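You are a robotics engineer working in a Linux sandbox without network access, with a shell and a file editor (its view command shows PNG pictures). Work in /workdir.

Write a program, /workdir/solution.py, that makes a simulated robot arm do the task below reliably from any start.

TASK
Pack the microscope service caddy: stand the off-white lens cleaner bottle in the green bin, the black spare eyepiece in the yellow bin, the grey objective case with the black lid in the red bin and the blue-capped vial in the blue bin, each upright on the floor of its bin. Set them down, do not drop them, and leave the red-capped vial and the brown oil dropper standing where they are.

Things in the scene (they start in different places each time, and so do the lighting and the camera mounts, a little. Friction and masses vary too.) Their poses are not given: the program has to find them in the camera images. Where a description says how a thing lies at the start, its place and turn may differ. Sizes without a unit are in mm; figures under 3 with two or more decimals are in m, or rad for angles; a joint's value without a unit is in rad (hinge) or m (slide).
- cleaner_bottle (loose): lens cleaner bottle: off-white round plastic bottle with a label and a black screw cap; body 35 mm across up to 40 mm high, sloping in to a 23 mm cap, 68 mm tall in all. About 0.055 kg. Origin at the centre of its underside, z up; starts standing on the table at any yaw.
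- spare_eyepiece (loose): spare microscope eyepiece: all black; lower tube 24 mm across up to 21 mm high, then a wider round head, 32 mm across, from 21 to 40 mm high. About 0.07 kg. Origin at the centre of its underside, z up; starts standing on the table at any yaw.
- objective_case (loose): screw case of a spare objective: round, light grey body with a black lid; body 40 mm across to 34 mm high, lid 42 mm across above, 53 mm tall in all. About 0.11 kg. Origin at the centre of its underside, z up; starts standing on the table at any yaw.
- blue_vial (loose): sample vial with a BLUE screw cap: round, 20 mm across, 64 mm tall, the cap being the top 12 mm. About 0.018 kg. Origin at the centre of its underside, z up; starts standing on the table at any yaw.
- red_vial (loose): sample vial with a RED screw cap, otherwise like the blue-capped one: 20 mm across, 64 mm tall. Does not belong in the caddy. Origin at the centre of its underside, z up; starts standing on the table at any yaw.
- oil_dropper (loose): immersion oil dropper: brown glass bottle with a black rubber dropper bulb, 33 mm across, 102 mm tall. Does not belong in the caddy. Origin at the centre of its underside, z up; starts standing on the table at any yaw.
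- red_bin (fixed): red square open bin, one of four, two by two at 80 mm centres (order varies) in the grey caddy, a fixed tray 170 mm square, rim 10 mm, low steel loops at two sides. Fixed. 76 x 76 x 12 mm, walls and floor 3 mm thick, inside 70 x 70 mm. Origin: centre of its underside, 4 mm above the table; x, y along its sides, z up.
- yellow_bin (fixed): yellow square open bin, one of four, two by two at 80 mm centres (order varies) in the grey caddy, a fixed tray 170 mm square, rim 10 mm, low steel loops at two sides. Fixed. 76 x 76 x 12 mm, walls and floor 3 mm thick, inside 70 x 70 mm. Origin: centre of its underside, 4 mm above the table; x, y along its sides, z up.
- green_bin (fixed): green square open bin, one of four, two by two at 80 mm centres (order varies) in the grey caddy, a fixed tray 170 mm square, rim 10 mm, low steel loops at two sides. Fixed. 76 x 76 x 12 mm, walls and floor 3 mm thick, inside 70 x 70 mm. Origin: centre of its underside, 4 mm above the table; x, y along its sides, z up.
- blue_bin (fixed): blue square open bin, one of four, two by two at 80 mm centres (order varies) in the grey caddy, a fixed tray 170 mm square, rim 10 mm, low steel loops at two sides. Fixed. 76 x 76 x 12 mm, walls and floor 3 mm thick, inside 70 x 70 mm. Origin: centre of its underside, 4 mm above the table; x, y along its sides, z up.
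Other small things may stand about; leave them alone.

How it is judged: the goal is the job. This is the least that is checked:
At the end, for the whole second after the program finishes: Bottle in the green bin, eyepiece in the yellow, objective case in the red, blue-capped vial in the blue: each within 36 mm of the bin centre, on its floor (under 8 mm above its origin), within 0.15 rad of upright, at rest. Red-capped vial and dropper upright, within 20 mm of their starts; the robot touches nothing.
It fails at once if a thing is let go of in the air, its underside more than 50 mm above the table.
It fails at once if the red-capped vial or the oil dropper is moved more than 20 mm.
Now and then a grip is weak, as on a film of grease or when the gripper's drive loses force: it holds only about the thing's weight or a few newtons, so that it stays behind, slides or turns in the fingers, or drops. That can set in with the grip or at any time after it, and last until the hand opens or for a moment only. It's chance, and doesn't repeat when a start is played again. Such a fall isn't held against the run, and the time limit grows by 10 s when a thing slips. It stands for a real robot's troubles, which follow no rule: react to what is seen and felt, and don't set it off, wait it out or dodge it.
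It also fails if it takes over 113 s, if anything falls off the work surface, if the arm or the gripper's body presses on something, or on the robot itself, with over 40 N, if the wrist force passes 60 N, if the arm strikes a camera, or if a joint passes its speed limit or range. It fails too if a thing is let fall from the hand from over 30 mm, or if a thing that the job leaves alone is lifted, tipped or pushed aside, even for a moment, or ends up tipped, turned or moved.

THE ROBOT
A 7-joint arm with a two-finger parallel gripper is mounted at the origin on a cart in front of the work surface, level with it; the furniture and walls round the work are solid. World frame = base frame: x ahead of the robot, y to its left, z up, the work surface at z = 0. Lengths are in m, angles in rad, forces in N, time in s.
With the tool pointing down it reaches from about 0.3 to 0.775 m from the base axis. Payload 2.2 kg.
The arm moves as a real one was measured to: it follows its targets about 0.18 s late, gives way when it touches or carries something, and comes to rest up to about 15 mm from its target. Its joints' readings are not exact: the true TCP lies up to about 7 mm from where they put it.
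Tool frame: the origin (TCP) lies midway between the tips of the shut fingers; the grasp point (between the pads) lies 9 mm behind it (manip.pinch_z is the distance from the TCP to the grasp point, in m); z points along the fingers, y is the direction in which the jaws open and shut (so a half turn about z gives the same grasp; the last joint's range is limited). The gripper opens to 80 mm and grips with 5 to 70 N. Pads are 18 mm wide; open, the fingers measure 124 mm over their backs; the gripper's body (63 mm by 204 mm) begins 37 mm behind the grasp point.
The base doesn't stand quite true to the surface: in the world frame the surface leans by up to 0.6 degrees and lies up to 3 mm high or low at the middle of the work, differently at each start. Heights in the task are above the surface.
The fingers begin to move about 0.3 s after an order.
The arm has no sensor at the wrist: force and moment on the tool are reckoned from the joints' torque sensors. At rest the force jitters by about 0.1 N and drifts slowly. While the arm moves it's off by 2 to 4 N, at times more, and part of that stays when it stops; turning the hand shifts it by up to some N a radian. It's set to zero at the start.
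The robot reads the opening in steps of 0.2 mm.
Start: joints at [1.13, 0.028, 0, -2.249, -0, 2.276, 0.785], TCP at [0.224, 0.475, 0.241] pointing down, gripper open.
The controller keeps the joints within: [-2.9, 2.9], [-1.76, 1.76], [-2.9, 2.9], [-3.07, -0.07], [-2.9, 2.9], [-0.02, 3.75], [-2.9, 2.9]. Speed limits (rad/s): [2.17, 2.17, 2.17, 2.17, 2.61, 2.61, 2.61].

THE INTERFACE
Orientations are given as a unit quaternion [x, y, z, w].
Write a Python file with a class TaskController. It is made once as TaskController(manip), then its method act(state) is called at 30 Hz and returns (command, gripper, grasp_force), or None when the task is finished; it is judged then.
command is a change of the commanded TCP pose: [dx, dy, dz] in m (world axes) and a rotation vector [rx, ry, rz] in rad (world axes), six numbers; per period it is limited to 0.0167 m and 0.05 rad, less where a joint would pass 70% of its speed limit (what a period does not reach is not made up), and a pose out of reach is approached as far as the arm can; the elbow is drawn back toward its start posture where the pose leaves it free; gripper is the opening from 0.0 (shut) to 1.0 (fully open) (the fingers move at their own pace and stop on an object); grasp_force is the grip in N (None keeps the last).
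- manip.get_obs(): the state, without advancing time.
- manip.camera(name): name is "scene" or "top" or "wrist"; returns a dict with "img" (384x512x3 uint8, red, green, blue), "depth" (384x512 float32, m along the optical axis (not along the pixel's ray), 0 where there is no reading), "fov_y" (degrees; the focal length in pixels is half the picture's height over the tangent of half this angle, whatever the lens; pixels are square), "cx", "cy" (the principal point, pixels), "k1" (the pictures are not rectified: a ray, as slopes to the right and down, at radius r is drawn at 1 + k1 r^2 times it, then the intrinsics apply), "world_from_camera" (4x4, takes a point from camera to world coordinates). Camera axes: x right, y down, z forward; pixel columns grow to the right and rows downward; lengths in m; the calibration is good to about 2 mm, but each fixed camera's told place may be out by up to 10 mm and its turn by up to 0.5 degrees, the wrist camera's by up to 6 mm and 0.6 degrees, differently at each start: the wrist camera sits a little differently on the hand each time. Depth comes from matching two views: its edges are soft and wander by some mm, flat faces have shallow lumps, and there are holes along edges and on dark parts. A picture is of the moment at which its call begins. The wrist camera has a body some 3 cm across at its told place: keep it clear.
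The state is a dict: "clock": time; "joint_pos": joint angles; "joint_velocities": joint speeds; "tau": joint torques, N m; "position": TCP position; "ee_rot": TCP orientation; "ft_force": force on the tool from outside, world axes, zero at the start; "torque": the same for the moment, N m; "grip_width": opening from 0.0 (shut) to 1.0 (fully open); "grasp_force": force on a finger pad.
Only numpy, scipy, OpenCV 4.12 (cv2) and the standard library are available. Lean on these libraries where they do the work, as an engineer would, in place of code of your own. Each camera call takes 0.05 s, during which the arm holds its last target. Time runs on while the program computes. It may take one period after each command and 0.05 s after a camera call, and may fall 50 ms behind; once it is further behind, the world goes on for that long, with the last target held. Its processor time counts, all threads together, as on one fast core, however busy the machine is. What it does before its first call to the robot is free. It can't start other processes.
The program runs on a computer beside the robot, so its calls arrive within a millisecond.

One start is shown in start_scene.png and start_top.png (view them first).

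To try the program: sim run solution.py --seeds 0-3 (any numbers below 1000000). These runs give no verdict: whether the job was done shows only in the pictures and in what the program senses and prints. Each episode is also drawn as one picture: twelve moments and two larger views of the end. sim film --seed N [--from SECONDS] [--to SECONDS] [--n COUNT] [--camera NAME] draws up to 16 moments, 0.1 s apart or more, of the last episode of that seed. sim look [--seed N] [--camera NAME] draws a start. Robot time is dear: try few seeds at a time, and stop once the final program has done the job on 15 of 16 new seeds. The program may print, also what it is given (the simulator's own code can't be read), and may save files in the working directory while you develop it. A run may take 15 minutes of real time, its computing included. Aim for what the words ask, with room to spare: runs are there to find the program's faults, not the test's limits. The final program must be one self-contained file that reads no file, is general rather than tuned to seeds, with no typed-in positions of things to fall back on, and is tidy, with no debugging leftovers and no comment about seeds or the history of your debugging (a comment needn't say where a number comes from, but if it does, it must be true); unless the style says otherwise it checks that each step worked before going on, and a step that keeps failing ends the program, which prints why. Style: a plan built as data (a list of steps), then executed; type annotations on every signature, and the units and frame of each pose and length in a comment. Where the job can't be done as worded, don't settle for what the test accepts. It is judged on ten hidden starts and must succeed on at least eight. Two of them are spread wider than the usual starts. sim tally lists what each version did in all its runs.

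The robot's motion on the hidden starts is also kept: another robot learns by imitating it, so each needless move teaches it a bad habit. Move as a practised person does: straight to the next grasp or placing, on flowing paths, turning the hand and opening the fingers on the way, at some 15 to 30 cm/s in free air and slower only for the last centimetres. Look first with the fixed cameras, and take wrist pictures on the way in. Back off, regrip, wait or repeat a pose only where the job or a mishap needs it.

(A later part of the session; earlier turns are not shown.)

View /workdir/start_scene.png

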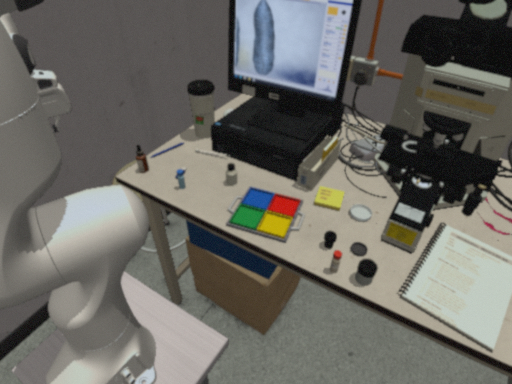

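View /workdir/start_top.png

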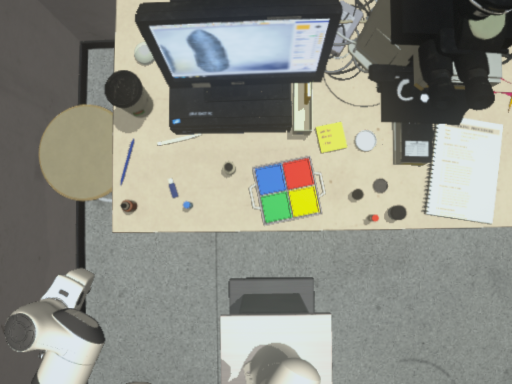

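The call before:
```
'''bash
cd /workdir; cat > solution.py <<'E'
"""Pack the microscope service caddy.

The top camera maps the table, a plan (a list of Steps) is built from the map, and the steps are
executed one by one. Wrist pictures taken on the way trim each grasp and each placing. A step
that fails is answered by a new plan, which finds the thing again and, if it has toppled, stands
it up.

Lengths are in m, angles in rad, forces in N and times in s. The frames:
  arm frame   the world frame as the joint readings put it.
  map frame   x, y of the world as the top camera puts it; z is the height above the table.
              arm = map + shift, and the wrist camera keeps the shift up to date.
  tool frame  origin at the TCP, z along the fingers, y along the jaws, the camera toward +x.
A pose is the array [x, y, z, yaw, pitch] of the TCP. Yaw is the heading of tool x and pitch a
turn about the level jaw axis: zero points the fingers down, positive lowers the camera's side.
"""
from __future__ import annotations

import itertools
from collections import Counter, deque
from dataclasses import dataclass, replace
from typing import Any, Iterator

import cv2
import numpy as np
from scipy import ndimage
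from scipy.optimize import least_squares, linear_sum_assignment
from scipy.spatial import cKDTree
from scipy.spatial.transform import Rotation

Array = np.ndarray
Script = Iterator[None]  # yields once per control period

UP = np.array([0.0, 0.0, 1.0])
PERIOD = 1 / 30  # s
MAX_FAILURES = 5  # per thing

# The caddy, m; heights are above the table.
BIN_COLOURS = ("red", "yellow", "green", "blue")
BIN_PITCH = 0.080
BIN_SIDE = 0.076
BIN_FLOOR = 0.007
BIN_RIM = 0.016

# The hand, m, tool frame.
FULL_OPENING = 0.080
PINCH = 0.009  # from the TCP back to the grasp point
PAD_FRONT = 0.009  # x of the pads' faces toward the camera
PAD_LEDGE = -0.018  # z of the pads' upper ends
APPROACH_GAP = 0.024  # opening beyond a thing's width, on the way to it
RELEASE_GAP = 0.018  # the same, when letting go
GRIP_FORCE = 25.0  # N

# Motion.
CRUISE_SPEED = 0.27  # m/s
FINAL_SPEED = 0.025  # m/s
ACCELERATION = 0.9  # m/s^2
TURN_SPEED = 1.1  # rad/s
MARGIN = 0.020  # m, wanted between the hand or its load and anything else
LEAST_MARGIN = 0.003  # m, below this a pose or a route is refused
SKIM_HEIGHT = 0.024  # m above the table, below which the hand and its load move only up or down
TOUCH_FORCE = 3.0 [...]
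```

```text
data/s00.pkl 0.13 0.03 [-5.2874  0.6737  0.8434] [('cleane', 40), ('cleane', 30), ('object', 20), ('object', 20), ('eyepie', 30), ('eyepie', 80), ('blue v', 50), ('blue v', 30), ('blue v', 0)]
    7 [0.8 0.7 0.3 0.1 0.5 0.4] [   4.    5.   17. 1000.   33.   17.]
data/s01.pkl 0.12 0.02 [-0.5083  0.6392 -1.4663] [('blue v', 10), ('blue v', 0), ('cleane', -20), ('cleane', -30), ('eyepie', -50), ('eyepie', -80), ('object', -70), ('object', -50), ('object', 0)]
    6 [0.  0.4 0.1 0.4 0.1 1.5] [   9.   20.   19. 1000.   29.   14.]
data/s02.pkl 0.12 0.02 [-4.0652  2.3527 -0.9962] [('cleane', 70), ('cleane', 80), ('blue v', 100), ('blue v', 140), ('eyepie', 170), ('eyepie', 20), ('object', -40), ('object', -50), ('object', 0)]
    6 [0.1 0.5 0.8 0.2 0.3 1.7] [  13.   16.   19. 1000.   26.   15.]
data/s03.pkl 0.12 0.03 [-3.0902 -3.8594 -0.527 ] [('blue v', 60), ('blue v', 60), ('eyepie', 60), ('eyepie', 70), ('object', 30), ('object', 10), ('cleane', -20), ('cleane', -20), ('cleane', 0)]
    7 [0.4 0.7 0.3 0.4 1.5 0.7] [  11.    5.   25. 1000.   27.   12.]
data/s04.pkl 0.11 0.02 [0.2167 0.152  5.1051] [('eyepie', 10), ('eyepie', 10), ('object', 20), ('object', 30), ('blue v', -10), ('blue v', -10), ('cleane', -10), ('cleane', -10), ('cleane', 0)]
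    7 [0.1 0.3 0.3 0.3 0.1 0.7] [   9.    8.   21. 1000.   28.   14.]
data/s05.pkl 0.11 0.03 [2.6939 1.6302 3.8731] [('eyepie', 50), ('eyepie', 50), ('object', 50), ('object', 40), ('blue v', 40), ('blue v', 40), ('cleane', 20), ('cleane', 20), ('cleane', 0)]
    6 [0.1 0.3 0.6 0.3 1.9 2.5] [   7.   16.   20. 1000.   22.   16.]
data/s06.pkl 0.12 0.02 [-0.8451  2.1719 -3.4101] [('blue v', 20), ('blue v', 0), ('eyepie', -20), ('eyepie', 10), ('object', 30), ('object', 50), ('cleane', 50), ('cleane', 50), ('cleane', 0)]
    8 [0.2 0.  1.2 0.6 0.6 0.7] [   7.    5.   17. 1000.   30.   18.]
data/s07.pkl 0.12 0.02 [-0.6548 -1.7443 -0.8584] [('cleane', 20), ('cleane', 20), ('blue v', 20), ('blue v', 40), ('eyepie', 60), ('eyepie', 80), ('object', 70), ('object', 50), ('object', 0)]
    7 [0.4 0.8 0.5 0.9 1.2 1.2] [  11.    5.   19. 1000.   26.   13.]
```

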